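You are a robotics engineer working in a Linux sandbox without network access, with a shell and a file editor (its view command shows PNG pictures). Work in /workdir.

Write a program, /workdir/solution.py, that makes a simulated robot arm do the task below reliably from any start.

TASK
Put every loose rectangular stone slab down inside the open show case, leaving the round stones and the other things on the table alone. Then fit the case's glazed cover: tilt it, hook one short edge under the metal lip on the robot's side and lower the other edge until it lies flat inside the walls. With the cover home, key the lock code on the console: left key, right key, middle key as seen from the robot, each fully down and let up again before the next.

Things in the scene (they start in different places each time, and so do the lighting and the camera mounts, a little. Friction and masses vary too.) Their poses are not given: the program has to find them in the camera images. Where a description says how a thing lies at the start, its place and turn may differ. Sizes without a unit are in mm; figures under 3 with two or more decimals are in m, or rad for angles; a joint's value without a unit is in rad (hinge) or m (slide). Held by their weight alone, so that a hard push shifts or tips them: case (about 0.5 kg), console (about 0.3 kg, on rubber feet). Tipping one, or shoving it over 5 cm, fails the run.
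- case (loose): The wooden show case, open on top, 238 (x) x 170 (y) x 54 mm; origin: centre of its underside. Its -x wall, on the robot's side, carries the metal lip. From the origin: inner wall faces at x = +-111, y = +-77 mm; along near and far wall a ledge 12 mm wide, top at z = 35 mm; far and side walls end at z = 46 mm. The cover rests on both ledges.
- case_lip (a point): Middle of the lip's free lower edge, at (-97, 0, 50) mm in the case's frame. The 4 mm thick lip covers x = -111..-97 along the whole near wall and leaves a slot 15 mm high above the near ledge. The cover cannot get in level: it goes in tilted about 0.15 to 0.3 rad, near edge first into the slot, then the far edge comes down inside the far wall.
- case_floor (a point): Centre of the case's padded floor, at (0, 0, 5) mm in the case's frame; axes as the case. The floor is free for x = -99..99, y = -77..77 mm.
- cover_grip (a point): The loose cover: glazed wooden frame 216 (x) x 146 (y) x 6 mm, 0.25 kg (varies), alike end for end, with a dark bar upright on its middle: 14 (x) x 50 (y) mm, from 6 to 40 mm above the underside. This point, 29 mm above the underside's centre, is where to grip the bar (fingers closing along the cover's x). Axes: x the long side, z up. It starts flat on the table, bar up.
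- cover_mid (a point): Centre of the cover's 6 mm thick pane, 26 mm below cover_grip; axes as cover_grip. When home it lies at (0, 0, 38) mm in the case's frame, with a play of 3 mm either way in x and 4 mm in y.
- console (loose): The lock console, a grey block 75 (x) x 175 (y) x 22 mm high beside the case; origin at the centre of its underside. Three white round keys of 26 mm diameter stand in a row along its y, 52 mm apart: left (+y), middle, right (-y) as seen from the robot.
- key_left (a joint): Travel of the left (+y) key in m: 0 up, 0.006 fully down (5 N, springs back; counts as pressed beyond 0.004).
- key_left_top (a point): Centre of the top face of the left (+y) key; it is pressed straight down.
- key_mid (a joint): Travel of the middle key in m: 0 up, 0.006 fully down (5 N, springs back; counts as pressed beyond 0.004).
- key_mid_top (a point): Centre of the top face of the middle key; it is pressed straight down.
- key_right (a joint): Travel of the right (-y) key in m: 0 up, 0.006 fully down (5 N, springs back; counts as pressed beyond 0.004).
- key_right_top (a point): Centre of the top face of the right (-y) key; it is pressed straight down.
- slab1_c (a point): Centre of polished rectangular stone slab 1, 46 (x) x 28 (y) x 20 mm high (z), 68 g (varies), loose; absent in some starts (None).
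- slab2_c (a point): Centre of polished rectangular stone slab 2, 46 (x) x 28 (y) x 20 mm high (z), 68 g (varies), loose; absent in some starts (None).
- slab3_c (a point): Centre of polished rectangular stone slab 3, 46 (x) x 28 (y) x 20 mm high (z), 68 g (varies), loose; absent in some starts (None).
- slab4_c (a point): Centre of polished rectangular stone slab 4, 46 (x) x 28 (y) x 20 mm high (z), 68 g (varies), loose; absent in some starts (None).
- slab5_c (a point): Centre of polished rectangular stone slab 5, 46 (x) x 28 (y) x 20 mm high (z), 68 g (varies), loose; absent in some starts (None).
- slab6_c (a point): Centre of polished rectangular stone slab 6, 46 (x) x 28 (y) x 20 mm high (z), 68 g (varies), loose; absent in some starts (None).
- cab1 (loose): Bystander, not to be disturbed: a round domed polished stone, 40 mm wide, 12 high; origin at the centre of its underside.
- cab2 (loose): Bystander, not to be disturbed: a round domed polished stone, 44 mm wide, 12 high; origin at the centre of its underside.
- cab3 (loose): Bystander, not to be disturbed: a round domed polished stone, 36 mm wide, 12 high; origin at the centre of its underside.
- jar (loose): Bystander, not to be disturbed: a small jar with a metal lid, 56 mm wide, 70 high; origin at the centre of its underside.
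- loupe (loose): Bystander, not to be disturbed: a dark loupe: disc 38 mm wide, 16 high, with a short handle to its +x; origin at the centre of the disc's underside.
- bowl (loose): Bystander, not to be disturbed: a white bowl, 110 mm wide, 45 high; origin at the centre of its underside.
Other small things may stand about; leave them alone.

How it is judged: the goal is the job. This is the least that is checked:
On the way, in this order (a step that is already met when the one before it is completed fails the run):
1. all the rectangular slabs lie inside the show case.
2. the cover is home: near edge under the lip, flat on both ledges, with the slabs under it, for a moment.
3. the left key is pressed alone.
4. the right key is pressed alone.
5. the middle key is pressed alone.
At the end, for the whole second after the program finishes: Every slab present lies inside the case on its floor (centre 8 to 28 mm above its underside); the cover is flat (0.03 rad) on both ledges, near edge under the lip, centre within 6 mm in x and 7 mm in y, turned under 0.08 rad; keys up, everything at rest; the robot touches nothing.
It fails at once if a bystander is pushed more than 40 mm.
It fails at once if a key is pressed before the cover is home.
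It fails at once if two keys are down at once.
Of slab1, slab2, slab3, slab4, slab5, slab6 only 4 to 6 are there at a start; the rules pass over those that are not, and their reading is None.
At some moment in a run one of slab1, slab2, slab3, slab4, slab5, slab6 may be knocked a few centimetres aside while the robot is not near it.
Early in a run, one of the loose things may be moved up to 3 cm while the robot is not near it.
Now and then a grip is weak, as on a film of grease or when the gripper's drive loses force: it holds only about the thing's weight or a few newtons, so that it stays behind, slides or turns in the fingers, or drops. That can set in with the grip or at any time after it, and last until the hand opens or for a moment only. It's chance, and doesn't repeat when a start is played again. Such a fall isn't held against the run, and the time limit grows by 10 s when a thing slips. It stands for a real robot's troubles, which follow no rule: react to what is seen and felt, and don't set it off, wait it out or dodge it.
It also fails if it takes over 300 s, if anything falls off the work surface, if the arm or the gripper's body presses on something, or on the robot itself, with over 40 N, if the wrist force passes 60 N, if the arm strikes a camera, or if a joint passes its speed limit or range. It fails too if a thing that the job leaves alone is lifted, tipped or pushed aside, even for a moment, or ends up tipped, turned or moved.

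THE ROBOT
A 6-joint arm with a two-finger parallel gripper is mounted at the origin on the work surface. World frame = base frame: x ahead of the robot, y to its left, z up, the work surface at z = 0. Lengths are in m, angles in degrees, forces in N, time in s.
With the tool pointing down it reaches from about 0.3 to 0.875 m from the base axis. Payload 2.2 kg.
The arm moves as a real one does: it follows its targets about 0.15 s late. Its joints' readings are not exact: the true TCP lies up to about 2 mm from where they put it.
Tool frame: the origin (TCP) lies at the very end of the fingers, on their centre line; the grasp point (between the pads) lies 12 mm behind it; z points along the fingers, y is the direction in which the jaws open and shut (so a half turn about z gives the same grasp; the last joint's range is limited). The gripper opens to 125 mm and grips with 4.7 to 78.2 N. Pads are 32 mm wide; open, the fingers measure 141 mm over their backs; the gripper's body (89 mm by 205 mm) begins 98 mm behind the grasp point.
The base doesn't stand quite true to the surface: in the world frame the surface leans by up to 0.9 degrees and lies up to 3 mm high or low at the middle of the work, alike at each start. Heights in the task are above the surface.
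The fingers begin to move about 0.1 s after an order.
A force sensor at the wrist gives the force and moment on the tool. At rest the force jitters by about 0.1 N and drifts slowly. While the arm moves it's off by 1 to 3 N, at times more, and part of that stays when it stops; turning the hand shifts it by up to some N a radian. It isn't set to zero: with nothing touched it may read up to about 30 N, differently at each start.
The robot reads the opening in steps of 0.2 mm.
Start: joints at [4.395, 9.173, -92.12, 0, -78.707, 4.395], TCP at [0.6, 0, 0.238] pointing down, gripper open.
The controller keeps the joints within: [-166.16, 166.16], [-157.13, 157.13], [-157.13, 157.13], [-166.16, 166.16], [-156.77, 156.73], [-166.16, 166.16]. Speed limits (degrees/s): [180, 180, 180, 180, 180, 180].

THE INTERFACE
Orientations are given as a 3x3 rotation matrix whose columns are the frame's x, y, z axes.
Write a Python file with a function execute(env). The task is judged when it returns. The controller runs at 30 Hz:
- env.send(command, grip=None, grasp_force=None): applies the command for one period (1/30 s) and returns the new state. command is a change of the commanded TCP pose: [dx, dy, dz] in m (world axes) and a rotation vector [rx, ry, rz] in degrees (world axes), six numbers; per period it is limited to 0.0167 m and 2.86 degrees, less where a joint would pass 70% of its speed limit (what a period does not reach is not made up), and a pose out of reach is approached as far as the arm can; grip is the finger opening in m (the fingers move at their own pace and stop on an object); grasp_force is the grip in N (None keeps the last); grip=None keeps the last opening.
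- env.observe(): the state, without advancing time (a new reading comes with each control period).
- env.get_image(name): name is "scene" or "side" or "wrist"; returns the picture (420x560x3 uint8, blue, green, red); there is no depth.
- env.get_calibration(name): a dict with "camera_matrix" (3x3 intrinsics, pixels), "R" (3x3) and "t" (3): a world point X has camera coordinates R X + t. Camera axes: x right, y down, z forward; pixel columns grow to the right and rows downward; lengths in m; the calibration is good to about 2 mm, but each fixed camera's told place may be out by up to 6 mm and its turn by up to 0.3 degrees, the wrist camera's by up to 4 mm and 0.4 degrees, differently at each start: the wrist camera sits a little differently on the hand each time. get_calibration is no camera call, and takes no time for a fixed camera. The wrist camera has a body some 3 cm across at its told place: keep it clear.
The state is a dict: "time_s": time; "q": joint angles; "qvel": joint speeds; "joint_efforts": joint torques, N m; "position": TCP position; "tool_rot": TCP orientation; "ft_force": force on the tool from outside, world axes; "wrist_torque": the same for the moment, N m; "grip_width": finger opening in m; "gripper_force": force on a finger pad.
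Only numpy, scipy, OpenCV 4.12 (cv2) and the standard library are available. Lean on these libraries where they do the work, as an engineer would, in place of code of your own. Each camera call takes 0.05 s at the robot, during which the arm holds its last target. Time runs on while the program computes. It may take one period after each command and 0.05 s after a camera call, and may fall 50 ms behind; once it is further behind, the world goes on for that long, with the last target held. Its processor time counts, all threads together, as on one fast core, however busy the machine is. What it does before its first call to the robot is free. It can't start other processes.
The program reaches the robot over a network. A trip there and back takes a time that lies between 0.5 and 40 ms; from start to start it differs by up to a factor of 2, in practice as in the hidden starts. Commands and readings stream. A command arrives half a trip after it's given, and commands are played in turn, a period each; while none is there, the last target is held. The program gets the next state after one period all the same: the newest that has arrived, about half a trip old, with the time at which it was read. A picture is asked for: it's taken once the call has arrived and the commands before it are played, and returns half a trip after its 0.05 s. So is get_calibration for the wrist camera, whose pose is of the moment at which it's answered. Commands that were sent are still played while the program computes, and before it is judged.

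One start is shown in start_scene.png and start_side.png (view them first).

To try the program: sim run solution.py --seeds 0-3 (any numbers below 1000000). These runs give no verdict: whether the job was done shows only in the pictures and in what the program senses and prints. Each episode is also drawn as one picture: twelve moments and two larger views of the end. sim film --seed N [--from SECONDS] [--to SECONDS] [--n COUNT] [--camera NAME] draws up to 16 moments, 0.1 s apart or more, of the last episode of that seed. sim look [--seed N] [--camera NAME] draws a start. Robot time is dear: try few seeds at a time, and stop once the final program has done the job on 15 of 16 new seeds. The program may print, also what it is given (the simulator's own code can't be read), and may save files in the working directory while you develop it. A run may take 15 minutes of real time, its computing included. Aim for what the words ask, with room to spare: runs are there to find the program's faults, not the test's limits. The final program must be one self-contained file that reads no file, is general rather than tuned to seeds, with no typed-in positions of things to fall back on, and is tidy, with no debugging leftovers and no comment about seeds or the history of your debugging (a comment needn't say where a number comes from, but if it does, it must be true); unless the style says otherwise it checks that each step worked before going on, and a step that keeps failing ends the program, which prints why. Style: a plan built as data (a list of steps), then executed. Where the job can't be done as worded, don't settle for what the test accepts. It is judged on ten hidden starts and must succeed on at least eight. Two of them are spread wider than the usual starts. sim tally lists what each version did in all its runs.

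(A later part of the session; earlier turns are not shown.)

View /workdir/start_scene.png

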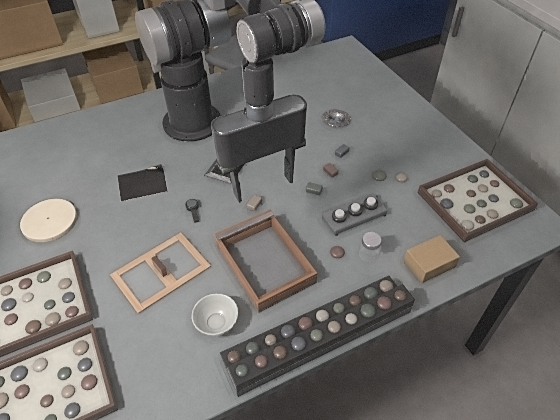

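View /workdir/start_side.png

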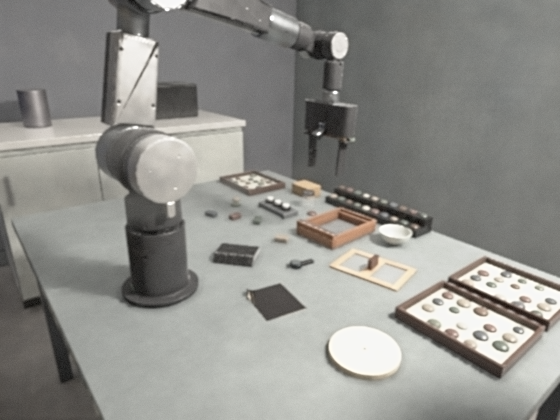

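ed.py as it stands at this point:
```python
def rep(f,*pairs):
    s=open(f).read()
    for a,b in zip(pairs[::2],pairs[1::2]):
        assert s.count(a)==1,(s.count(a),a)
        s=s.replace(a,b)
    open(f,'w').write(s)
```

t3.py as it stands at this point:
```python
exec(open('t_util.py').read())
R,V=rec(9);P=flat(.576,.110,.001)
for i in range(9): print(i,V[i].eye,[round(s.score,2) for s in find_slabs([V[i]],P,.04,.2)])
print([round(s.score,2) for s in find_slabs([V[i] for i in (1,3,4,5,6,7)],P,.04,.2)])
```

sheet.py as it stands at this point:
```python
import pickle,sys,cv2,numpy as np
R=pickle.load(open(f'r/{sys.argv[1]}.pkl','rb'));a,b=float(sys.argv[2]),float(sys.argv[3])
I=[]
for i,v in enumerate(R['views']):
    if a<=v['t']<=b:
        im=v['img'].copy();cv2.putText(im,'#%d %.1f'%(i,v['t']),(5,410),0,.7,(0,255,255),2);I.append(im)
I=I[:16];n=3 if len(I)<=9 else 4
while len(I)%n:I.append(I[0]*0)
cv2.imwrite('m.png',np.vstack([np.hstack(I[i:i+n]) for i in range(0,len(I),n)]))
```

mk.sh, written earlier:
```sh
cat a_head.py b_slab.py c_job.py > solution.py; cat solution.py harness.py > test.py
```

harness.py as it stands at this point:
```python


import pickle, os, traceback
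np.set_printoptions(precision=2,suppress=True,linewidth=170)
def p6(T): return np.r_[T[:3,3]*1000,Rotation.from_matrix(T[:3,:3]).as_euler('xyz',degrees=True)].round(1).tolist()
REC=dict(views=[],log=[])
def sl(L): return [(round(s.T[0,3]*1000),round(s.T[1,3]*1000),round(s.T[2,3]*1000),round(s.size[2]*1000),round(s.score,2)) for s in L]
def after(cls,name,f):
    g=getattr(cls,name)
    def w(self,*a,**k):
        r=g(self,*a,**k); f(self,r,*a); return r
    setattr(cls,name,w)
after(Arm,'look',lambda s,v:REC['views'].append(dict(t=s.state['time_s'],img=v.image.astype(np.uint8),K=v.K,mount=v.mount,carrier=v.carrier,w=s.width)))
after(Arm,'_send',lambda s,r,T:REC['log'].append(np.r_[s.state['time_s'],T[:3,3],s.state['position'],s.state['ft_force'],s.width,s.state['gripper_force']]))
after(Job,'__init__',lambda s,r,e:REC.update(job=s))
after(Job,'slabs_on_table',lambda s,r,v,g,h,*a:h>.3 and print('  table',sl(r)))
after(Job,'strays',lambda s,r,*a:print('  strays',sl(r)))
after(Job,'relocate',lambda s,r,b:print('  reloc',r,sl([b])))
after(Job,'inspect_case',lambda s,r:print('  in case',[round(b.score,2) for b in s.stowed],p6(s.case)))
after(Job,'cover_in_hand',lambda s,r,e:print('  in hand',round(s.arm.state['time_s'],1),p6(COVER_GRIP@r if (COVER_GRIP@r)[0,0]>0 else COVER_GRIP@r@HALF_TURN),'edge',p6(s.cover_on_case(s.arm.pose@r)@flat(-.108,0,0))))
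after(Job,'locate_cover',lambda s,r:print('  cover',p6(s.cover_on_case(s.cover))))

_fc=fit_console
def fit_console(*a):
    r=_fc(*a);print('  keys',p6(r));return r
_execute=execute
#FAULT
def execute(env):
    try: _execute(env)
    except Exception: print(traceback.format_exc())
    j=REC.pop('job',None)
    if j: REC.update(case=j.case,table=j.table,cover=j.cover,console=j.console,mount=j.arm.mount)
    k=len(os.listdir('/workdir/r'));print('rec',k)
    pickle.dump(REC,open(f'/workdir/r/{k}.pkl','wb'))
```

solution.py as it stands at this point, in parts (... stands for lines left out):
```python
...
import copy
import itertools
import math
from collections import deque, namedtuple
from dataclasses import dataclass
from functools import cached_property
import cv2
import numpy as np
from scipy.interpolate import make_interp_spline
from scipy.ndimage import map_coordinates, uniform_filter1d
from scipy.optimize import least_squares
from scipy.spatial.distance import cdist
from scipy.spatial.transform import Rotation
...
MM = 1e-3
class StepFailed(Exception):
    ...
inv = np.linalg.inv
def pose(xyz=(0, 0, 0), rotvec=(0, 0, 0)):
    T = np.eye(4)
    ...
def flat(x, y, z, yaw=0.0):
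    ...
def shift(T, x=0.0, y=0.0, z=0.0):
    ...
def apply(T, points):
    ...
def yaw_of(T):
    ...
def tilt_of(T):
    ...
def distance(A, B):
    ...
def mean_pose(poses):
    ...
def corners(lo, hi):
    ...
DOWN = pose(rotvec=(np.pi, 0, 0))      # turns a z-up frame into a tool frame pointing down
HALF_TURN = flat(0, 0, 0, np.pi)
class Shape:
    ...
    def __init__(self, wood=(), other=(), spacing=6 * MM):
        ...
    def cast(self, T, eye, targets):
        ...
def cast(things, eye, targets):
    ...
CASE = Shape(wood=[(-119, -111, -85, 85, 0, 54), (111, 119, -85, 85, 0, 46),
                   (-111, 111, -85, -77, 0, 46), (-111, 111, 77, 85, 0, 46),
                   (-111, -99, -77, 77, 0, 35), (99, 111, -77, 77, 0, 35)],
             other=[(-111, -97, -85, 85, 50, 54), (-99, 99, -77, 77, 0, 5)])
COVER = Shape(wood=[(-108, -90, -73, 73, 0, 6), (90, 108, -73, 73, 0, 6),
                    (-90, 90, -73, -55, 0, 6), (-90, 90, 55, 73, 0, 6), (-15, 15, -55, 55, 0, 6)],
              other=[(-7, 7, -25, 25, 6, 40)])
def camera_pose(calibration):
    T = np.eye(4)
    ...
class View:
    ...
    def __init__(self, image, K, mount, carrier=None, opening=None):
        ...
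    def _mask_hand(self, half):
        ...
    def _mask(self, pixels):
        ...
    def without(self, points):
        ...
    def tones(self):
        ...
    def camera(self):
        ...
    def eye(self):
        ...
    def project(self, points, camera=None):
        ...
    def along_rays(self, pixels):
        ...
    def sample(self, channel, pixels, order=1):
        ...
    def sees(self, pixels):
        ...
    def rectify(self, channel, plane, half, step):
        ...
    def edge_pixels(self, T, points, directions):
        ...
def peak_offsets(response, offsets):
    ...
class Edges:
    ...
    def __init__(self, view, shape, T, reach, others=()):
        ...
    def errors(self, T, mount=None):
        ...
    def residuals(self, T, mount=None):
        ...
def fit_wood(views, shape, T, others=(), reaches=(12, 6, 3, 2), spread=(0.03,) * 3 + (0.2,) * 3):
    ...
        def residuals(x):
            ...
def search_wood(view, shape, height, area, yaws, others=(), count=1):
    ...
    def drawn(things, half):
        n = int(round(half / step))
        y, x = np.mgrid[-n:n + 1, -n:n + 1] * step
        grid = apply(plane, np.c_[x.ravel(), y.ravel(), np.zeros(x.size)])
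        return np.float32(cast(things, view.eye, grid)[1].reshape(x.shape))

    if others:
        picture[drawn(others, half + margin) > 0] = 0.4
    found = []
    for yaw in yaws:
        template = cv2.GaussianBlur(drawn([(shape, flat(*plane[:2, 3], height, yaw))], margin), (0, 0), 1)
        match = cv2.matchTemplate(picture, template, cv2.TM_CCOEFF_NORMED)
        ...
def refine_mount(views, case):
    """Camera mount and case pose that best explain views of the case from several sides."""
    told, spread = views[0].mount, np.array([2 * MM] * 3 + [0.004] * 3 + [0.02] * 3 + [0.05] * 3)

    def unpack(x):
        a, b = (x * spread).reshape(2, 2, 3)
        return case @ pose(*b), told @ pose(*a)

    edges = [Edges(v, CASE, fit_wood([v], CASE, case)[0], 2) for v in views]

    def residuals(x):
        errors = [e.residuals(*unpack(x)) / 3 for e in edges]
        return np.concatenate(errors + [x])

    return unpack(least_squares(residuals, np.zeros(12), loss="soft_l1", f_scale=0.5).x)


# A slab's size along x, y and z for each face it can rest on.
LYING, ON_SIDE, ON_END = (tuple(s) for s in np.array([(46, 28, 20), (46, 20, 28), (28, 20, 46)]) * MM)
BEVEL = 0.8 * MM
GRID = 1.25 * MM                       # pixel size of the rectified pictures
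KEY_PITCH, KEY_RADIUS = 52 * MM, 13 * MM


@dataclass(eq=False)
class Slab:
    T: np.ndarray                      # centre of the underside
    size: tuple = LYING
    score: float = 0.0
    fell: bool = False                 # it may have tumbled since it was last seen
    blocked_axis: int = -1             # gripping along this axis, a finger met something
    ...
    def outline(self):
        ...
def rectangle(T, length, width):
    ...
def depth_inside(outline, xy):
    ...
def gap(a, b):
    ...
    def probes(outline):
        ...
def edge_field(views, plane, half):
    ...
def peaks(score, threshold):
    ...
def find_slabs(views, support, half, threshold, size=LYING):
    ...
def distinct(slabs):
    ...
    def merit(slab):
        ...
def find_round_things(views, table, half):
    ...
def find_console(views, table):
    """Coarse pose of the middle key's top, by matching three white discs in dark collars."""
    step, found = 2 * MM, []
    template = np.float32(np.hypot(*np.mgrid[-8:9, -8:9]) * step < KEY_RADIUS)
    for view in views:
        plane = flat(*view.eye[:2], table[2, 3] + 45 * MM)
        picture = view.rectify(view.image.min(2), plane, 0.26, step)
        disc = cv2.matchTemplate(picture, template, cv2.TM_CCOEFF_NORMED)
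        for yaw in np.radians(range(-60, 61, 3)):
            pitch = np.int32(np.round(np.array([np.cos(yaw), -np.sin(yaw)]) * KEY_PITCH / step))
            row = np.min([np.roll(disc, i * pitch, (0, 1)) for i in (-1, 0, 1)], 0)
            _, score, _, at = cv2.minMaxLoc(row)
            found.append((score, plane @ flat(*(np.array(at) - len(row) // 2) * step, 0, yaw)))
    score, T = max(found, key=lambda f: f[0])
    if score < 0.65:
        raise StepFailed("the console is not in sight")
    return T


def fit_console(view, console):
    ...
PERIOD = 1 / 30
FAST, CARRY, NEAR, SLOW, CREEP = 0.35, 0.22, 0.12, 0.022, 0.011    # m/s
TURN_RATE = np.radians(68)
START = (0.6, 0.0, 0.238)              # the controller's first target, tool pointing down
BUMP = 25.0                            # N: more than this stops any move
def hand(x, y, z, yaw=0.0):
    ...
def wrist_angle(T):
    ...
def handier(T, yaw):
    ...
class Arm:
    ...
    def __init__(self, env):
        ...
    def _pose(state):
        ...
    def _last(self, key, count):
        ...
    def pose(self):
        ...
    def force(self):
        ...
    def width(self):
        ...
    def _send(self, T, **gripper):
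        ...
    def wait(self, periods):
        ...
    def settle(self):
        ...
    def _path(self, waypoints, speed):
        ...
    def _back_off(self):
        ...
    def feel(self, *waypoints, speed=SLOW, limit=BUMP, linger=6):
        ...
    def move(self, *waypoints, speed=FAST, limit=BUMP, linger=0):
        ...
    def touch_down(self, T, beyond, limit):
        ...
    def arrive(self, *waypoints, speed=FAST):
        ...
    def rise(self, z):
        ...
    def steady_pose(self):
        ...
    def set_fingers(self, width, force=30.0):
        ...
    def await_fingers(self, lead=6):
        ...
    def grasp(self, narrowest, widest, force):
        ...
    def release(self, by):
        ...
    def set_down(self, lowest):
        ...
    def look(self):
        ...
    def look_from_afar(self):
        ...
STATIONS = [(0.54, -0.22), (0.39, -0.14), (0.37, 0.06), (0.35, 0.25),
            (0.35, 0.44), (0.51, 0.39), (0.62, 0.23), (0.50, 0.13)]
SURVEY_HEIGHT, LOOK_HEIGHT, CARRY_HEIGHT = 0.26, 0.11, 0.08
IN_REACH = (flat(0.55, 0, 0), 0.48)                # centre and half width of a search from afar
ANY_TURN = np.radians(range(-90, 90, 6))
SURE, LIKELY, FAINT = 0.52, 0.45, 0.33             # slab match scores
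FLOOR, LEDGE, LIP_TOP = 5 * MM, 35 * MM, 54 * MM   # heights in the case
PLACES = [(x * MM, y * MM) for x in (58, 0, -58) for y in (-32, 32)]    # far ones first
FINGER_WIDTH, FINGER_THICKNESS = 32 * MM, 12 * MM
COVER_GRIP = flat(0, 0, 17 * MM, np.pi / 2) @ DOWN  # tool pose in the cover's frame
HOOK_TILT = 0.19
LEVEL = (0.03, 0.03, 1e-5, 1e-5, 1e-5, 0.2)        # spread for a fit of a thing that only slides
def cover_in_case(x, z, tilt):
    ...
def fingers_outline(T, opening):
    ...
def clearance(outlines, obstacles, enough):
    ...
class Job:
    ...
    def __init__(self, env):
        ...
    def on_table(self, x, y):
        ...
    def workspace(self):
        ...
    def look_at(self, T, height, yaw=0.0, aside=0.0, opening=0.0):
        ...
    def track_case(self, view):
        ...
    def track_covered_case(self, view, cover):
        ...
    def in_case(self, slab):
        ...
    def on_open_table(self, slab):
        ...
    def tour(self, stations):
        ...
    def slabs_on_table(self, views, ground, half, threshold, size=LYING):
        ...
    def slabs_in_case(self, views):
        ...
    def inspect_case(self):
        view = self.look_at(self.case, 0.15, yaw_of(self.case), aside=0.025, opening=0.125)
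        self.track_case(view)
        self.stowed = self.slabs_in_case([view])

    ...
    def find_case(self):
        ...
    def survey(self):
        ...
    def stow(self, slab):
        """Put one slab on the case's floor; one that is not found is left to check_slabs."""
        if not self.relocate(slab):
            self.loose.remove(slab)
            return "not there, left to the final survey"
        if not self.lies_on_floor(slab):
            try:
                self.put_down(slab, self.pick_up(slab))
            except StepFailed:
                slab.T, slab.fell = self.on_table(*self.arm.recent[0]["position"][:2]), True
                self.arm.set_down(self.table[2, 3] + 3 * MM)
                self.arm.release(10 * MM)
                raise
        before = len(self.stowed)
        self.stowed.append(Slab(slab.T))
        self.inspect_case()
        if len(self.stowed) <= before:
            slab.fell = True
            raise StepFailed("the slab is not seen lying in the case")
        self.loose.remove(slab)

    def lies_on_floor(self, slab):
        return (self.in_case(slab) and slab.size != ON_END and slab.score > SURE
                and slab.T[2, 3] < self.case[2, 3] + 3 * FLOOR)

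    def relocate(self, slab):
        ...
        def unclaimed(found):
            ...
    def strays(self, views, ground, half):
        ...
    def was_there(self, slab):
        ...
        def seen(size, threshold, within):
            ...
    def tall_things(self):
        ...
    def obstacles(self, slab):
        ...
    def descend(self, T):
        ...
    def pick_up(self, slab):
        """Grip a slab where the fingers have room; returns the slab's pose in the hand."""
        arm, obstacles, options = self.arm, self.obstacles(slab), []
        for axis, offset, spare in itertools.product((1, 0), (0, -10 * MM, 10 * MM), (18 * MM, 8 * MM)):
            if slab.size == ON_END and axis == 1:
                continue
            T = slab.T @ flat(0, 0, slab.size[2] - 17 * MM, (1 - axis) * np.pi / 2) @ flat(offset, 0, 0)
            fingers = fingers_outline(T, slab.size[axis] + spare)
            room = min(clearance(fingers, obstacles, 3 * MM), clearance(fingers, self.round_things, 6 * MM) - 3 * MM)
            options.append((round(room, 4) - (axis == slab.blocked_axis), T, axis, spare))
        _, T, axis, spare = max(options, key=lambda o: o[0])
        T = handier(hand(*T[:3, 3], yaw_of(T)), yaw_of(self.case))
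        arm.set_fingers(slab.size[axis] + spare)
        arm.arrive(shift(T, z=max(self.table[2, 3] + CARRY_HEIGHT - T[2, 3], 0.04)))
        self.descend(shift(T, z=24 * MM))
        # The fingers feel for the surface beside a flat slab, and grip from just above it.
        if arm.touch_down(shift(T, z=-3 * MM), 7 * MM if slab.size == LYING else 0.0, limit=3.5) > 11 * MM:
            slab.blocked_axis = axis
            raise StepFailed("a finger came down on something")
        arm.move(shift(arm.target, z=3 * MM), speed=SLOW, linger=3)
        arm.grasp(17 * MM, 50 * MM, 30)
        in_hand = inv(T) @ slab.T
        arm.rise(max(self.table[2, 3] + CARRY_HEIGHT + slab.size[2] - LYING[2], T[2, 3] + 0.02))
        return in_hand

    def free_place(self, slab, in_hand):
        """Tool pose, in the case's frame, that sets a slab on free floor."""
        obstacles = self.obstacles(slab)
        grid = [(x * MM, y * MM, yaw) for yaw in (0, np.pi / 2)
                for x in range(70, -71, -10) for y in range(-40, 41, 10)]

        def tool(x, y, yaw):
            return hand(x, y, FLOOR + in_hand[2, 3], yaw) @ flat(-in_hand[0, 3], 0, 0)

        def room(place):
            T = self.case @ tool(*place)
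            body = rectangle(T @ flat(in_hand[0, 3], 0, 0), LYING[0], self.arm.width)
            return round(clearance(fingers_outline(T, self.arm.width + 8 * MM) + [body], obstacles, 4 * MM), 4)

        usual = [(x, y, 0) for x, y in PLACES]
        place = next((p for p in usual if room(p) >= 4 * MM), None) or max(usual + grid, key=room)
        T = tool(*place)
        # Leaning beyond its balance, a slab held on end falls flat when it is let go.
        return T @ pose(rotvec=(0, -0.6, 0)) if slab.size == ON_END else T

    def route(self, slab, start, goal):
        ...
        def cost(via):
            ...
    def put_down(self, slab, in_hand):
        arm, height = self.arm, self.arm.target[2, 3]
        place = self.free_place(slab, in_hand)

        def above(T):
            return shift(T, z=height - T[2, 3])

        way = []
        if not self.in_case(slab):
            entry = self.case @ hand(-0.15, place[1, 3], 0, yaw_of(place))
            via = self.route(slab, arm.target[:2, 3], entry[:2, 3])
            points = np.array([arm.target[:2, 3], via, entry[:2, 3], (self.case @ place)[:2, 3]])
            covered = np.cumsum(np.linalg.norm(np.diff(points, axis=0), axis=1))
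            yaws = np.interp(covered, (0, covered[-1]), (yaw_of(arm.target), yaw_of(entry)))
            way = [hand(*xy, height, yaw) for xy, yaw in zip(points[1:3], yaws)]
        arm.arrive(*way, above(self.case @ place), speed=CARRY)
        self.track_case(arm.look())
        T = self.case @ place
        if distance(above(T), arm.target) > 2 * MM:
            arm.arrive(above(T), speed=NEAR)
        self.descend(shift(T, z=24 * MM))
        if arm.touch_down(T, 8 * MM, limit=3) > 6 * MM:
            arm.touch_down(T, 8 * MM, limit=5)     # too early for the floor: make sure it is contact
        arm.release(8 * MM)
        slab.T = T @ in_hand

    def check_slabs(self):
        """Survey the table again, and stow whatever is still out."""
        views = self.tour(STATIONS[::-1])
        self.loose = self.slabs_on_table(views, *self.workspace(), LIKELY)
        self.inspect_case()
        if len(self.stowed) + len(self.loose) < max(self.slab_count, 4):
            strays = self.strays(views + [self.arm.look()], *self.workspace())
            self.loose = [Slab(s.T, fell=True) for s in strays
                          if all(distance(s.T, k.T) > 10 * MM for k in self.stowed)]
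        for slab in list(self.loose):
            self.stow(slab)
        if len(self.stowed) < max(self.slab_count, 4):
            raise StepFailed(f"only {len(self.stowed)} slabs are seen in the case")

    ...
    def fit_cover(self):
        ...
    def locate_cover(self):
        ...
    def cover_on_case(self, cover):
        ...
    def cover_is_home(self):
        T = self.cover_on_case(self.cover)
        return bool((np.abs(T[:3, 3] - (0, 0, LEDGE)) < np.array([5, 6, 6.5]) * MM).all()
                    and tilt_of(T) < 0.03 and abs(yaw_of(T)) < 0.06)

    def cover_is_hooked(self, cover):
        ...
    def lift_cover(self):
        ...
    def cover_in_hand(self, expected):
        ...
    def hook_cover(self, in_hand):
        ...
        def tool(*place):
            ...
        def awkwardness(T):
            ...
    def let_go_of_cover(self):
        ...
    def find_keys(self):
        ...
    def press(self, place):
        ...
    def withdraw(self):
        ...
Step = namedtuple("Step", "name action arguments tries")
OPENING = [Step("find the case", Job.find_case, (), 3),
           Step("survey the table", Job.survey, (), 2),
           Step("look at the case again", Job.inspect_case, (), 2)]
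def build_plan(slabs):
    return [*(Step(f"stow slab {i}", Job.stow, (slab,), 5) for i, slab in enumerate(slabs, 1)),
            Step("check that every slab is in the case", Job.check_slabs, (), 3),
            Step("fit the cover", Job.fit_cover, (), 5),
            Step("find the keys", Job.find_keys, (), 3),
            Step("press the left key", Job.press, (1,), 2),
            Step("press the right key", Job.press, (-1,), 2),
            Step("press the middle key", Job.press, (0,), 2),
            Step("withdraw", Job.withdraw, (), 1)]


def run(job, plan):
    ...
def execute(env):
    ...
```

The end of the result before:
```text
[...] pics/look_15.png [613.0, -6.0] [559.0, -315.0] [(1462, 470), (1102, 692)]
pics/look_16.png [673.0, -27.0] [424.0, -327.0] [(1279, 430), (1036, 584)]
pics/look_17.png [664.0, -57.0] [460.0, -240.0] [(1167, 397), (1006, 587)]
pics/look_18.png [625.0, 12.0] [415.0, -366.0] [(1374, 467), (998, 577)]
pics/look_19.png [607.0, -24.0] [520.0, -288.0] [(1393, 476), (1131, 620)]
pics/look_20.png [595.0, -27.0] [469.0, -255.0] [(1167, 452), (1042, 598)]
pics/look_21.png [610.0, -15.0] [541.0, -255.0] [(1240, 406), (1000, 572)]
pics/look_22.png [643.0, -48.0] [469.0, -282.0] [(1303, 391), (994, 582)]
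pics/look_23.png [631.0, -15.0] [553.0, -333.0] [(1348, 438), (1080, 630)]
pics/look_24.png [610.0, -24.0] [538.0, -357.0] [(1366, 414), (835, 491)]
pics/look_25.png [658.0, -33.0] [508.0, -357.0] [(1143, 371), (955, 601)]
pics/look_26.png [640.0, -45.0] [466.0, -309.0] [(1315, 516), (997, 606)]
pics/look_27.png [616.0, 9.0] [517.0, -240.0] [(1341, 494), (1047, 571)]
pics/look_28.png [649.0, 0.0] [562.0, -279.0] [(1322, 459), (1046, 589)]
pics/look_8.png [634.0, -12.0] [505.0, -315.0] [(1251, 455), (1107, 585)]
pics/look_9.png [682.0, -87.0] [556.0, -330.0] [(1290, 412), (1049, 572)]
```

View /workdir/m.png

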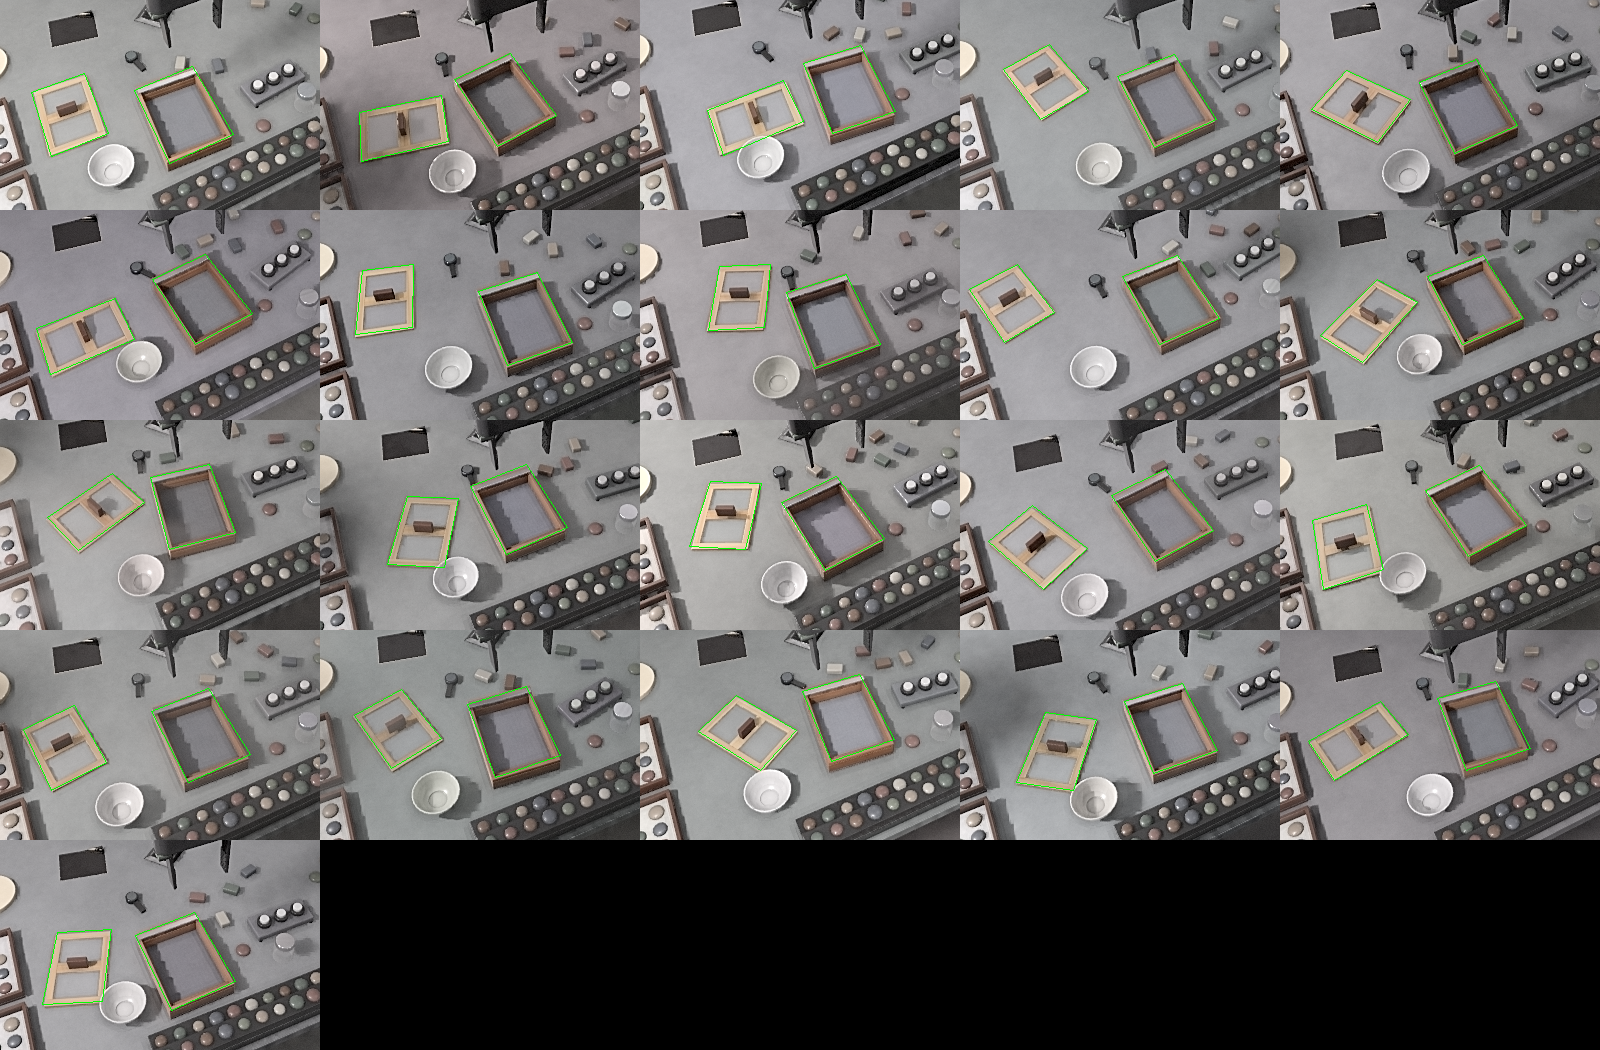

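```bash
cd /workdir; python3 - <<'E'
from ed import rep
rep('a_head.py','cv2.TM_CCOEFF_NORMED','cv2.TM_CCOEFF')
rep('b_slab.py','''        disc = cv2.matchTemplate(picture, template, cv2.TM_CCOEFF_NORMED)
''','''        clear = view.rectify(view.clear, plane, 0.26, step)[8:-8, 8:-8]
        disc = cv2.matchTemplate(picture, template, cv2.TM_CCOEFF_NORMED) * clear
''')
rep('c_job.py','and tilt_of(T) < 0.03 and','and tilt_of(T) < 0.035 and')
E
sh mk.sh; cat > t3.py <<'E'
exec(open('t_util.py').read())
R,V=rec(5);C=R['case']
for v,r in zip(V,R['views']):
  if 140<r['t']<156 and r['w']<.005:
    for h in (0,.045):
      for g in search_wood(v,COVER,h,(flat(*v.eye[:2],0),.12),ANY_TURN,[(CASE,C)],2):
        T,q=fit_wood([v],COVER,g,[(CASE,C)]);print(r['t'],p6(inv(C)@T),round(q,2))
for k in (12,13,14):
  R,V=rec(k);print(p6(find_console(V[3:11],R['table'])),p6(R['console']))
E
python3 t3.py; time sim run solution.py --seeds 300-303 > o3.txt;  grep -v -E "stow slab .: done|press the .*: done|find the .*done|survey the table: d|look at the case|withdraw" o3.txt
```

```text
141.5667 [-44.8, -29.4, -12.2, -0.6, -0.8, -76.6] 0.28
141.5667 [-38.9, -14.3, 28.8, -4.9, -37.3, -62.3] 0.13
141.5667 [-72.7, -91.8, 53.0, 2.4, 1.8, 9.0] 0.98
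141.5667 [-72.7, -91.8, 52.9, 2.4, 1.8, 9.0] 0.98
143.2083 [-119.4, -134.8, 50.5, 26.9, 7.9, -83.0] 0.62
143.2083 [-130.3, -72.7, 27.8, 18.3, -0.2, -80.4] 0.27
143.2083 [-72.8, -91.9, 52.5, 1.9, 2.4, 8.9] 0.95
143.2083 [-72.8, -91.9, 52.5, 1.9, 2.4, 8.9] 0.95
152.7167 [16.8, 0.3, -5.4, 0.3, -0.3, 2.1] 0.0
152.7167 [16.9, -2.7, -5.4, 0.3, -0.3, -3.9] 0.0
152.7167 [21.2, -0.9, 35.3, 0.0, -7.0, -0.1] 0.9
152.7167 [21.2, -0.9, 35.3, 0.0, -7.0, -0.1] 0.9
[631.2, 263.2, 46.7, 0.0, 0.0, 12.0] [632.1, 265.5, 42.5, 0.0, 0.0, 11.0]
[605.9, 254.9, 47.1, 0.0, 0.0, 0.0] [607.2, 256.2, 43.3, 0.0, 0.0, 1.4]
[613.9, 256.6, 47.2, 0.0, 0.0, 3.0] [613.7, 255.7, 43.3, 0.0, 0.0, 4.4]
seed 300: ran (170.01 s, 7.82 s of it while the program computed)
  peaks (forces smoothed over 0.04 s; joint_speed as a share of its limit): {'wrist_N': 14.36, 'joint_speed': 0.55}
  printed:
    125.1 s  check that every slab is in the case: done
    132.5 s  fit the cover, try 1: it slipped out of the fingers
    149.5 s  fit the cover: done
    The job is done.
seed 301: ran (160.17 s, 7.16 s of it while the program computed)
  peaks (forces smoothed over 0.04 s; joint_speed as a share of its limit): {'wrist_N': 13.58, 'joint_speed': 0.52}
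  printed:
    122.3 s  check that every slab is in the case: done
    141.1 s  fit the cover: done
    The job is done.
seed 302: ran (173.82 s, 8.6 s of it while the program computed)
  peaks (forces smoothed over 0.04 s; joint_speed as a share of its limit): {'wrist_N': 13.9, 'joint_speed': 0.54}
  printed:
    135.3 s  check that every slab is in the case: done
    153.4 s  fit the cover: done
    The job is done.
seed 303: ran (196.96 s, 15.52 s of it while the program computed)
  peaks (forces smoothed over 0.04 s; joint_speed as a share of its limit): {'wrist_N': 21.86, 'joint_speed': 0.51}
  printed:
    101.9 s  check that every slab is in the case: done
    119.5 s  fit the cover, try 1: the cover does not lie home
    138.6 s  fit the cover, try 2: the cover does not lie home
    157.1 s  fit the cover, try 3: the cover does not lie home
    175.8 s  fit the cover, try 4: the cover does not lie home
    194.6 s  fit the cover, try 5: the cover does not lie home
    Stopped: could not fit the cover.
seed 300 drawn, picture: /workdir/pics/film_21_300.png
seed 301 drawn, picture: /workdir/pics/film_21_301.png
seed 302 drawn, picture: /workdir/pics/film_21_302.png
seed 303 drawn, picture: /workdir/pics/film_21_303.png
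4 run

real	3m15.058s
user	0m0.029s
sys	0m0.004s
```

View /workdir/pics/film_21_303.png

```bash
cd /workdir; sim film --seed 303 --from 108 --to 120 --n 12 --camera wrist
```

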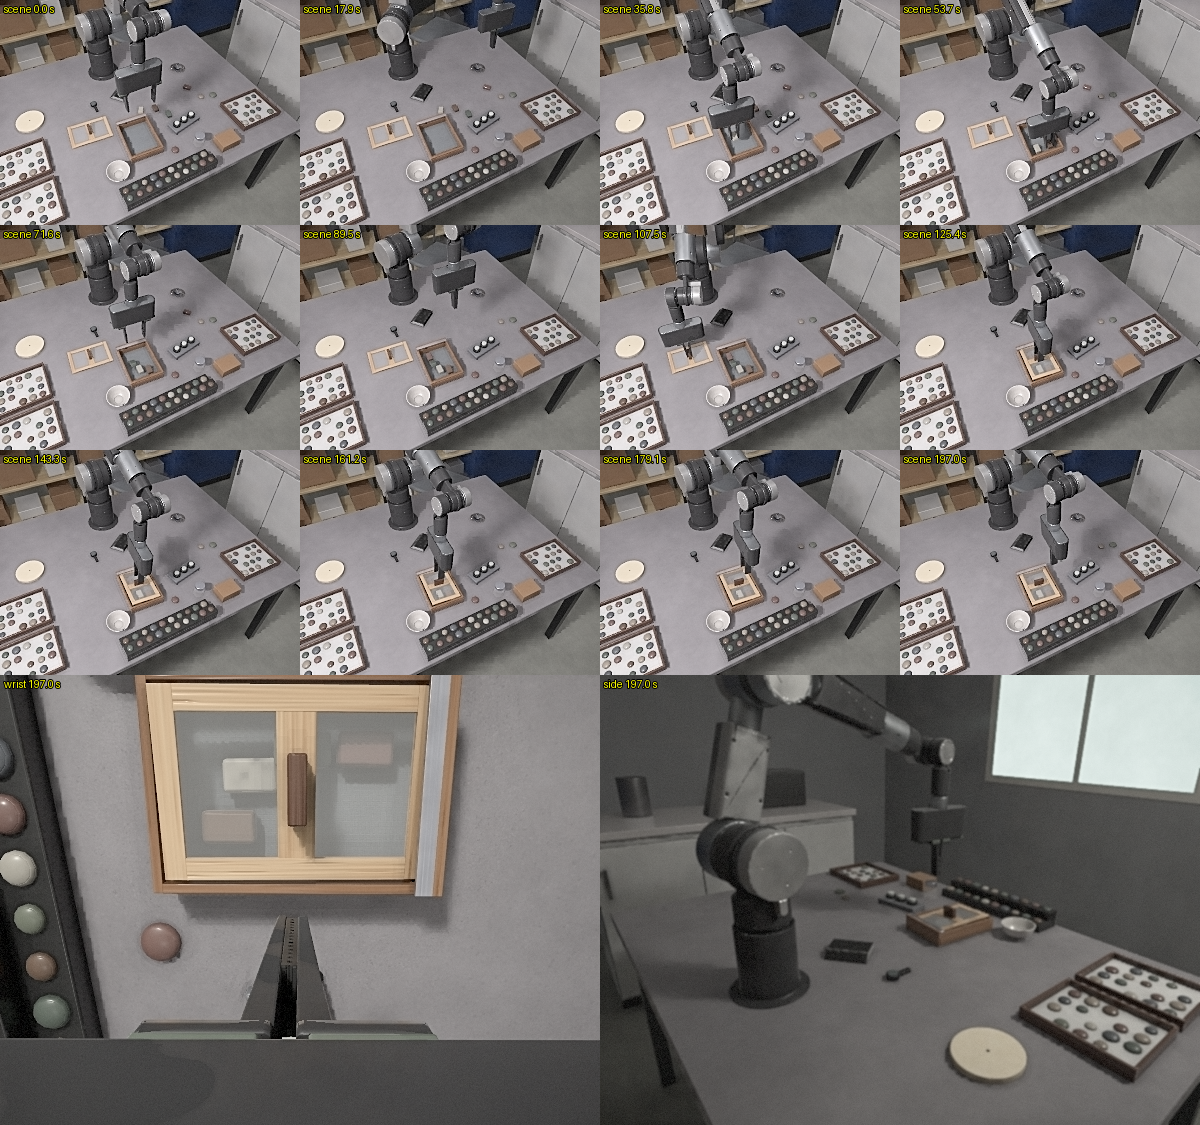

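```text
picture: /workdir/pics/part_2_303.png
```

```bash
cd /workdir; sed 's/Job.fit_cover, (), 5/Job.fit_cover, (), 1/' test.py > testf.py; sim run testf.py --seeds 303; python3 sheet.py 15 20 125
```

View /workdir/m.png

```text
seed 303: ran (123.23 s, 8.98 s of it while the program computed)
  peaks (forces smoothed over 0.04 s; joint_speed as a share of its limit): {'wrist_N': 21.82, 'joint_speed': 0.51}
  printed:
      9.7 s  find the case: done
      table [(445, 65, 3, 20, 0.8), (541, 191, 2, 20, 0.73), (467, 145, 3, 20, 0.72), (404, 402, 1, 20, 0.67)]
     21.4 s  survey the table: done
     26.1 s  look at the case again: done
      reloc True [(445, 65, 3, 20, 0.86)]
      in case [0.86] [618.0, -28.4, 3.4, -0.4, 0.1, -4.0]
     41.2 s  stow slab 1: done
      reloc True [(467, 146, 3, 20, 0.75)]
      in case [0.85, 0.77] [618.0, -28.3, 3.4, -0.4, 0.1, -4.0]
     56.3 s  stow slab 2: done
      reloc True [(540, 192, 2, 20, 0.79)]
      in case [0.79, 0.76, 0.65] [617.9, -28.5, 3.4, -0.4, 0.1, -4.0]
     70.7 s  stow slab 3: done
      reloc True [(402, 402, 1, 20, 0.78)]
      in case [0.79, 0.77, 0.75, 0.64] [617.9, -28.5, 3.4, -0.4, 0.1, -4.1]
     88.2 s  stow slab 4: done
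      table []
      in case [0.79, 0.77, 0.76, 0.65] [617.9, -28.4, 3.4, -0.4, 0.1, -4.0]
    103.3 s  check that every slab is in the case: done
      cover [-151.8, -224.2, 0.0, -0.4, 0.0, 89.1]
      in hand 110.1 [-0.3, 0.2, -1.4, -0.5, -0.0, -0.1] edge [-154.2, -332.4, 80.4, 0.2, 0.0, 89.0]
      in hand 112.2 [-0.3, 0.3, -1.5, -0.4, 0.0, -0.1] edge [-87.8, -0.8, 84.9, -0.1, 0.1, 0.0]
      in hand 113.1 [-0.3, 0.2, -1.1, -0.4, -0.0, -0.1] edge [-86.5, -0.0, 66.3, -0.0, -10.8, -0.1]
      in hand 114.7 [-0.1, 0.3, -1.1, -0.4, 0.0, -0.0] edge [-87.1, -0.2, 40.6, 0.1, -10.9, 0.1]
      in hand 116.6 [-0.1, 0.3, -1.1, -0.5, 0.0, -0.0] edge [-108.4, 0.0, 39.0, 0.0, -10.9, 0.1]
      cover [-0.1, 0.2, 44.7, -4.4, -2.0, 0.1]
    121.0 s  fit the cover, try 1: the cover does not lie home
    Stopped: could not fit the cover.
    rec 15
seed 303 drawn, picture: /workdir/pics/film_22_303.png
1 run
```

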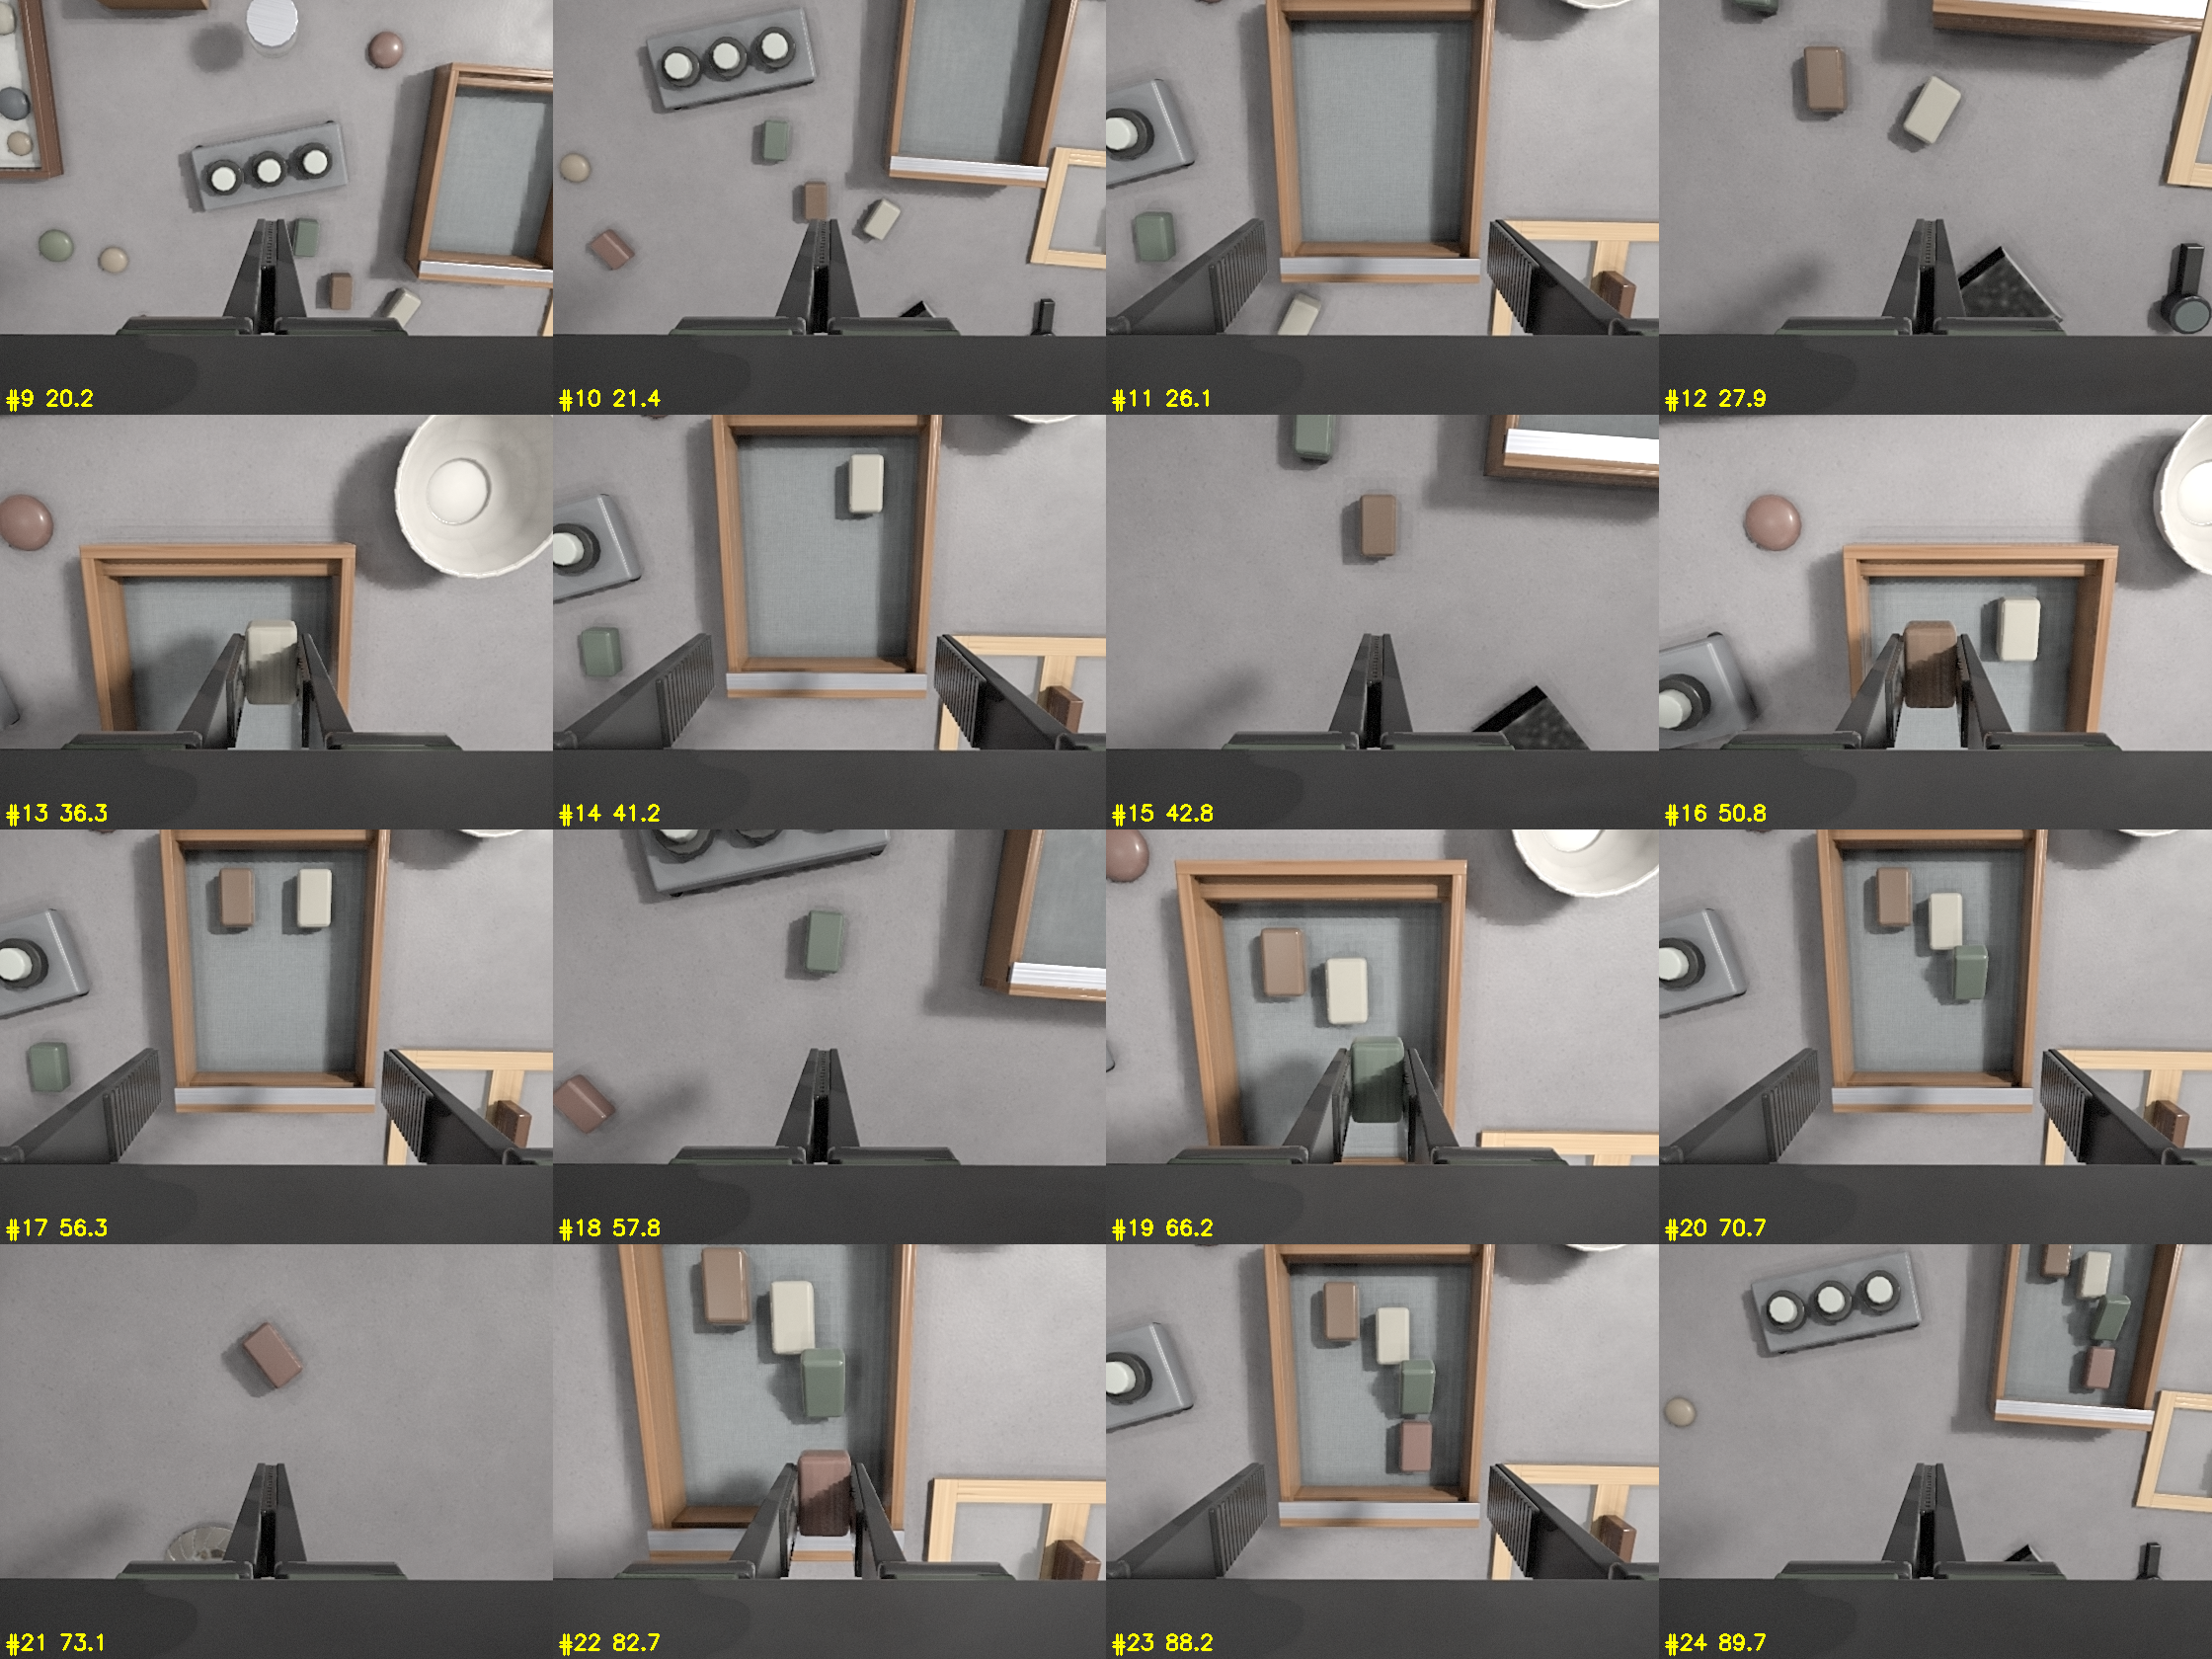

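```bash
cd /workdir; python3 - <<'E'
from ed import rep
rep('b_slab.py','''    blocked_axis''','''    settled: bool = False              # it has been felt to lie flat on the case's floor
    blocked_axis''')
rep('c_job.py',
'''        self.stowed = self.slabs_in_case([view])
''','''        found = self.slabs_in_case([view])
        for slab in found:
            slab.settled = any(k.settled and distance(slab.T, k.T) < 6 * MM for k in self.stowed)
        self.stowed = found
''',
'''        if not self.lies_on_floor(slab):
            try:
                self.put_down(slab, self.pick_up(slab))
''','''        if not self.lies_on_floor(slab):
            try:
                self.put_down(slab, self.pick_up(slab))
''',
'''        self.stowed.append(Slab(slab.T))
''','''        self.stowed.append(Slab(slab.T, settled=True))
''',
'''        return (self.in_case(slab) and slab.size != ON_END and slab.score > SURE
                and slab.T[2, 3] < self.case[2, 3] + 3 * FLOOR)
''','''        """Whether a slab is in the case and, by the feel of its top, does not lean on anything."""
        if not self.in_case(slab) or slab.size == ON_END or slab.T[2, 3] > self.case[2, 3] + 3 * FLOOR:
            return False
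        arm, safe = self.arm, self.case[2, 3] + CARRY_HEIGHT
        top = handier(slab.T @ flat(0, 0, slab.size[2]) @ DOWN, yaw_of(arm.target))
        arm.arrive(shift(top, z=safe - top[2, 3]))
        arm.move(shift(top, z=35 * MM), speed=NEAR, linger=5)
        excess = arm.touch_down(top, 10 * MM, limit=2.5)
        arm.rise(safe)
        return excess < 2.5 * MM
''',
'''    def free_place(self, slab, in_hand):
        """Tool pose, in the case's frame, that sets a slab on free floor."""
        obstacles = self.obstacles(slab)
''','''    def free_place(self, slab, in_hand, obstacles):
        """Tool pose, in the case's frame, that sets a slab on free floor."""
''',
'''        place = self.free_place(slab, in_hand)
''','''        place = self.free_place(slab, in_hand, self.obstacles(slab))
        short_of_place = self.case @ hand(*place[:3, 3], yaw_of(place)) @ flat(-0.06, 0, 0)
''',
'(self.case @ place)[:2, 3]])','short_of_place[:2, 3]])',
'''        arm.arrive(*way, above(self.case @ place), speed=CARRY)
        self.track_case(arm.look())
        T = self.case @ place
        if distance(above(T), arm.target) > 2 * MM:
            arm.arrive(above(T), speed=NEAR)
        self.descend(shift(T, z=24 * MM))
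        if arm.touch_down(T, 8 * MM, limit=3) > 6 * MM:
            arm.touch_down(T, 8 * MM, limit=5)     # too early for the floor: make sure it is contact
''','''        arm.arrive(*way, above(short_of_place), speed=CARRY)
        # The case, or a slab in it, may have been moved since they were last seen.
        view = arm.look().without(apply(arm.pose, corners((-0.035, -0.025, -0.02), (0.035, 0.025, 0.005))))
        self.track_case(view)
        seen = [s.outline for s in self.slabs_in_case([view])]
        T = self.case @ self.free_place(slab, in_hand, self.obstacles(slab) + seen)
        arm.arrive(above(T), speed=CARRY)
        self.descend(shift(T, z=24 * MM))
        # Contact well above the floor is felt for a second time, more firmly.
        if all(arm.touch_down(T, 8 * MM, limit) > (8 if slab.size == ON_END else 3.5) * MM for limit in (3, 5)):
            raise StepFailed("the slab came to rest above the floor")
''',
'''        for slab in list(self.loose):
''','''        self.loose += [Slab(s.T, fell=True) for s in self.stowed if not s.settled]
        self.stowed = [s for s in self.stowed if s.settled]
        for slab in list(self.loose):
''',
'"""Survey the table again, and stow whatever is still out."""','"""Survey the table again; stow whatever is still out, or not known to lie flat."""',
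)
rep('harness.py',"after(Job,'strays'","after(Job,'lies_on_floor',lambda s,r,b:s.in_case(b) and print('  probe',r))\nafter(Arm,'touch_down',lambda s,r,*a:print('    touch',round(r*1000,1)))\nafter(Job,'strays'")
E
sh mk.sh; sed -n '/def stow/,/def relocate/p' solution.py
```

```text
    def stow(self, slab):
        """Put one slab on the case's floor; one that is not found is left to check_slabs."""
        if not self.relocate(slab):
            self.loose.remove(slab)
            return "not there, left to the final survey"
        if not self.lies_on_floor(slab):
            try:
                self.put_down(slab, self.pick_up(slab))
            except StepFailed:
                slab.T, slab.fell = self.on_table(*self.arm.recent[0]["position"][:2]), True
                self.arm.set_down(self.table[2, 3] + 3 * MM)
                self.arm.release(10 * MM)
                raise
        before = len(self.stowed)
        self.stowed.append(Slab(slab.T, settled=True))
        self.inspect_case()
        if len(self.stowed) <= before:
            slab.fell = True
            raise StepFailed("the slab is not seen lying in the case")
        self.loose.remove(slab)

    def lies_on_floor(self, slab):
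        """Whether a slab is in the case and, by the feel of its top, does not lean on anything."""
        if not self.in_case(slab) or slab.size == ON_END or slab.T[2, 3] > self.case[2, 3] + 3 * FLOOR:
            return False
        arm, safe = self.arm, self.case[2, 3] + CARRY_HEIGHT
        top = handier(slab.T @ flat(0, 0, slab.size[2]) @ DOWN, yaw_of(arm.target))
        arm.arrive(shift(top, z=safe - top[2, 3]))
        arm.move(shift(top, z=35 * MM), speed=NEAR, linger=5)
        excess = arm.touch_down(top, 10 * MM, limit=2.5)
        arm.rise(safe)
        return excess < 2.5 * MM

    def relocate(self, slab):
```

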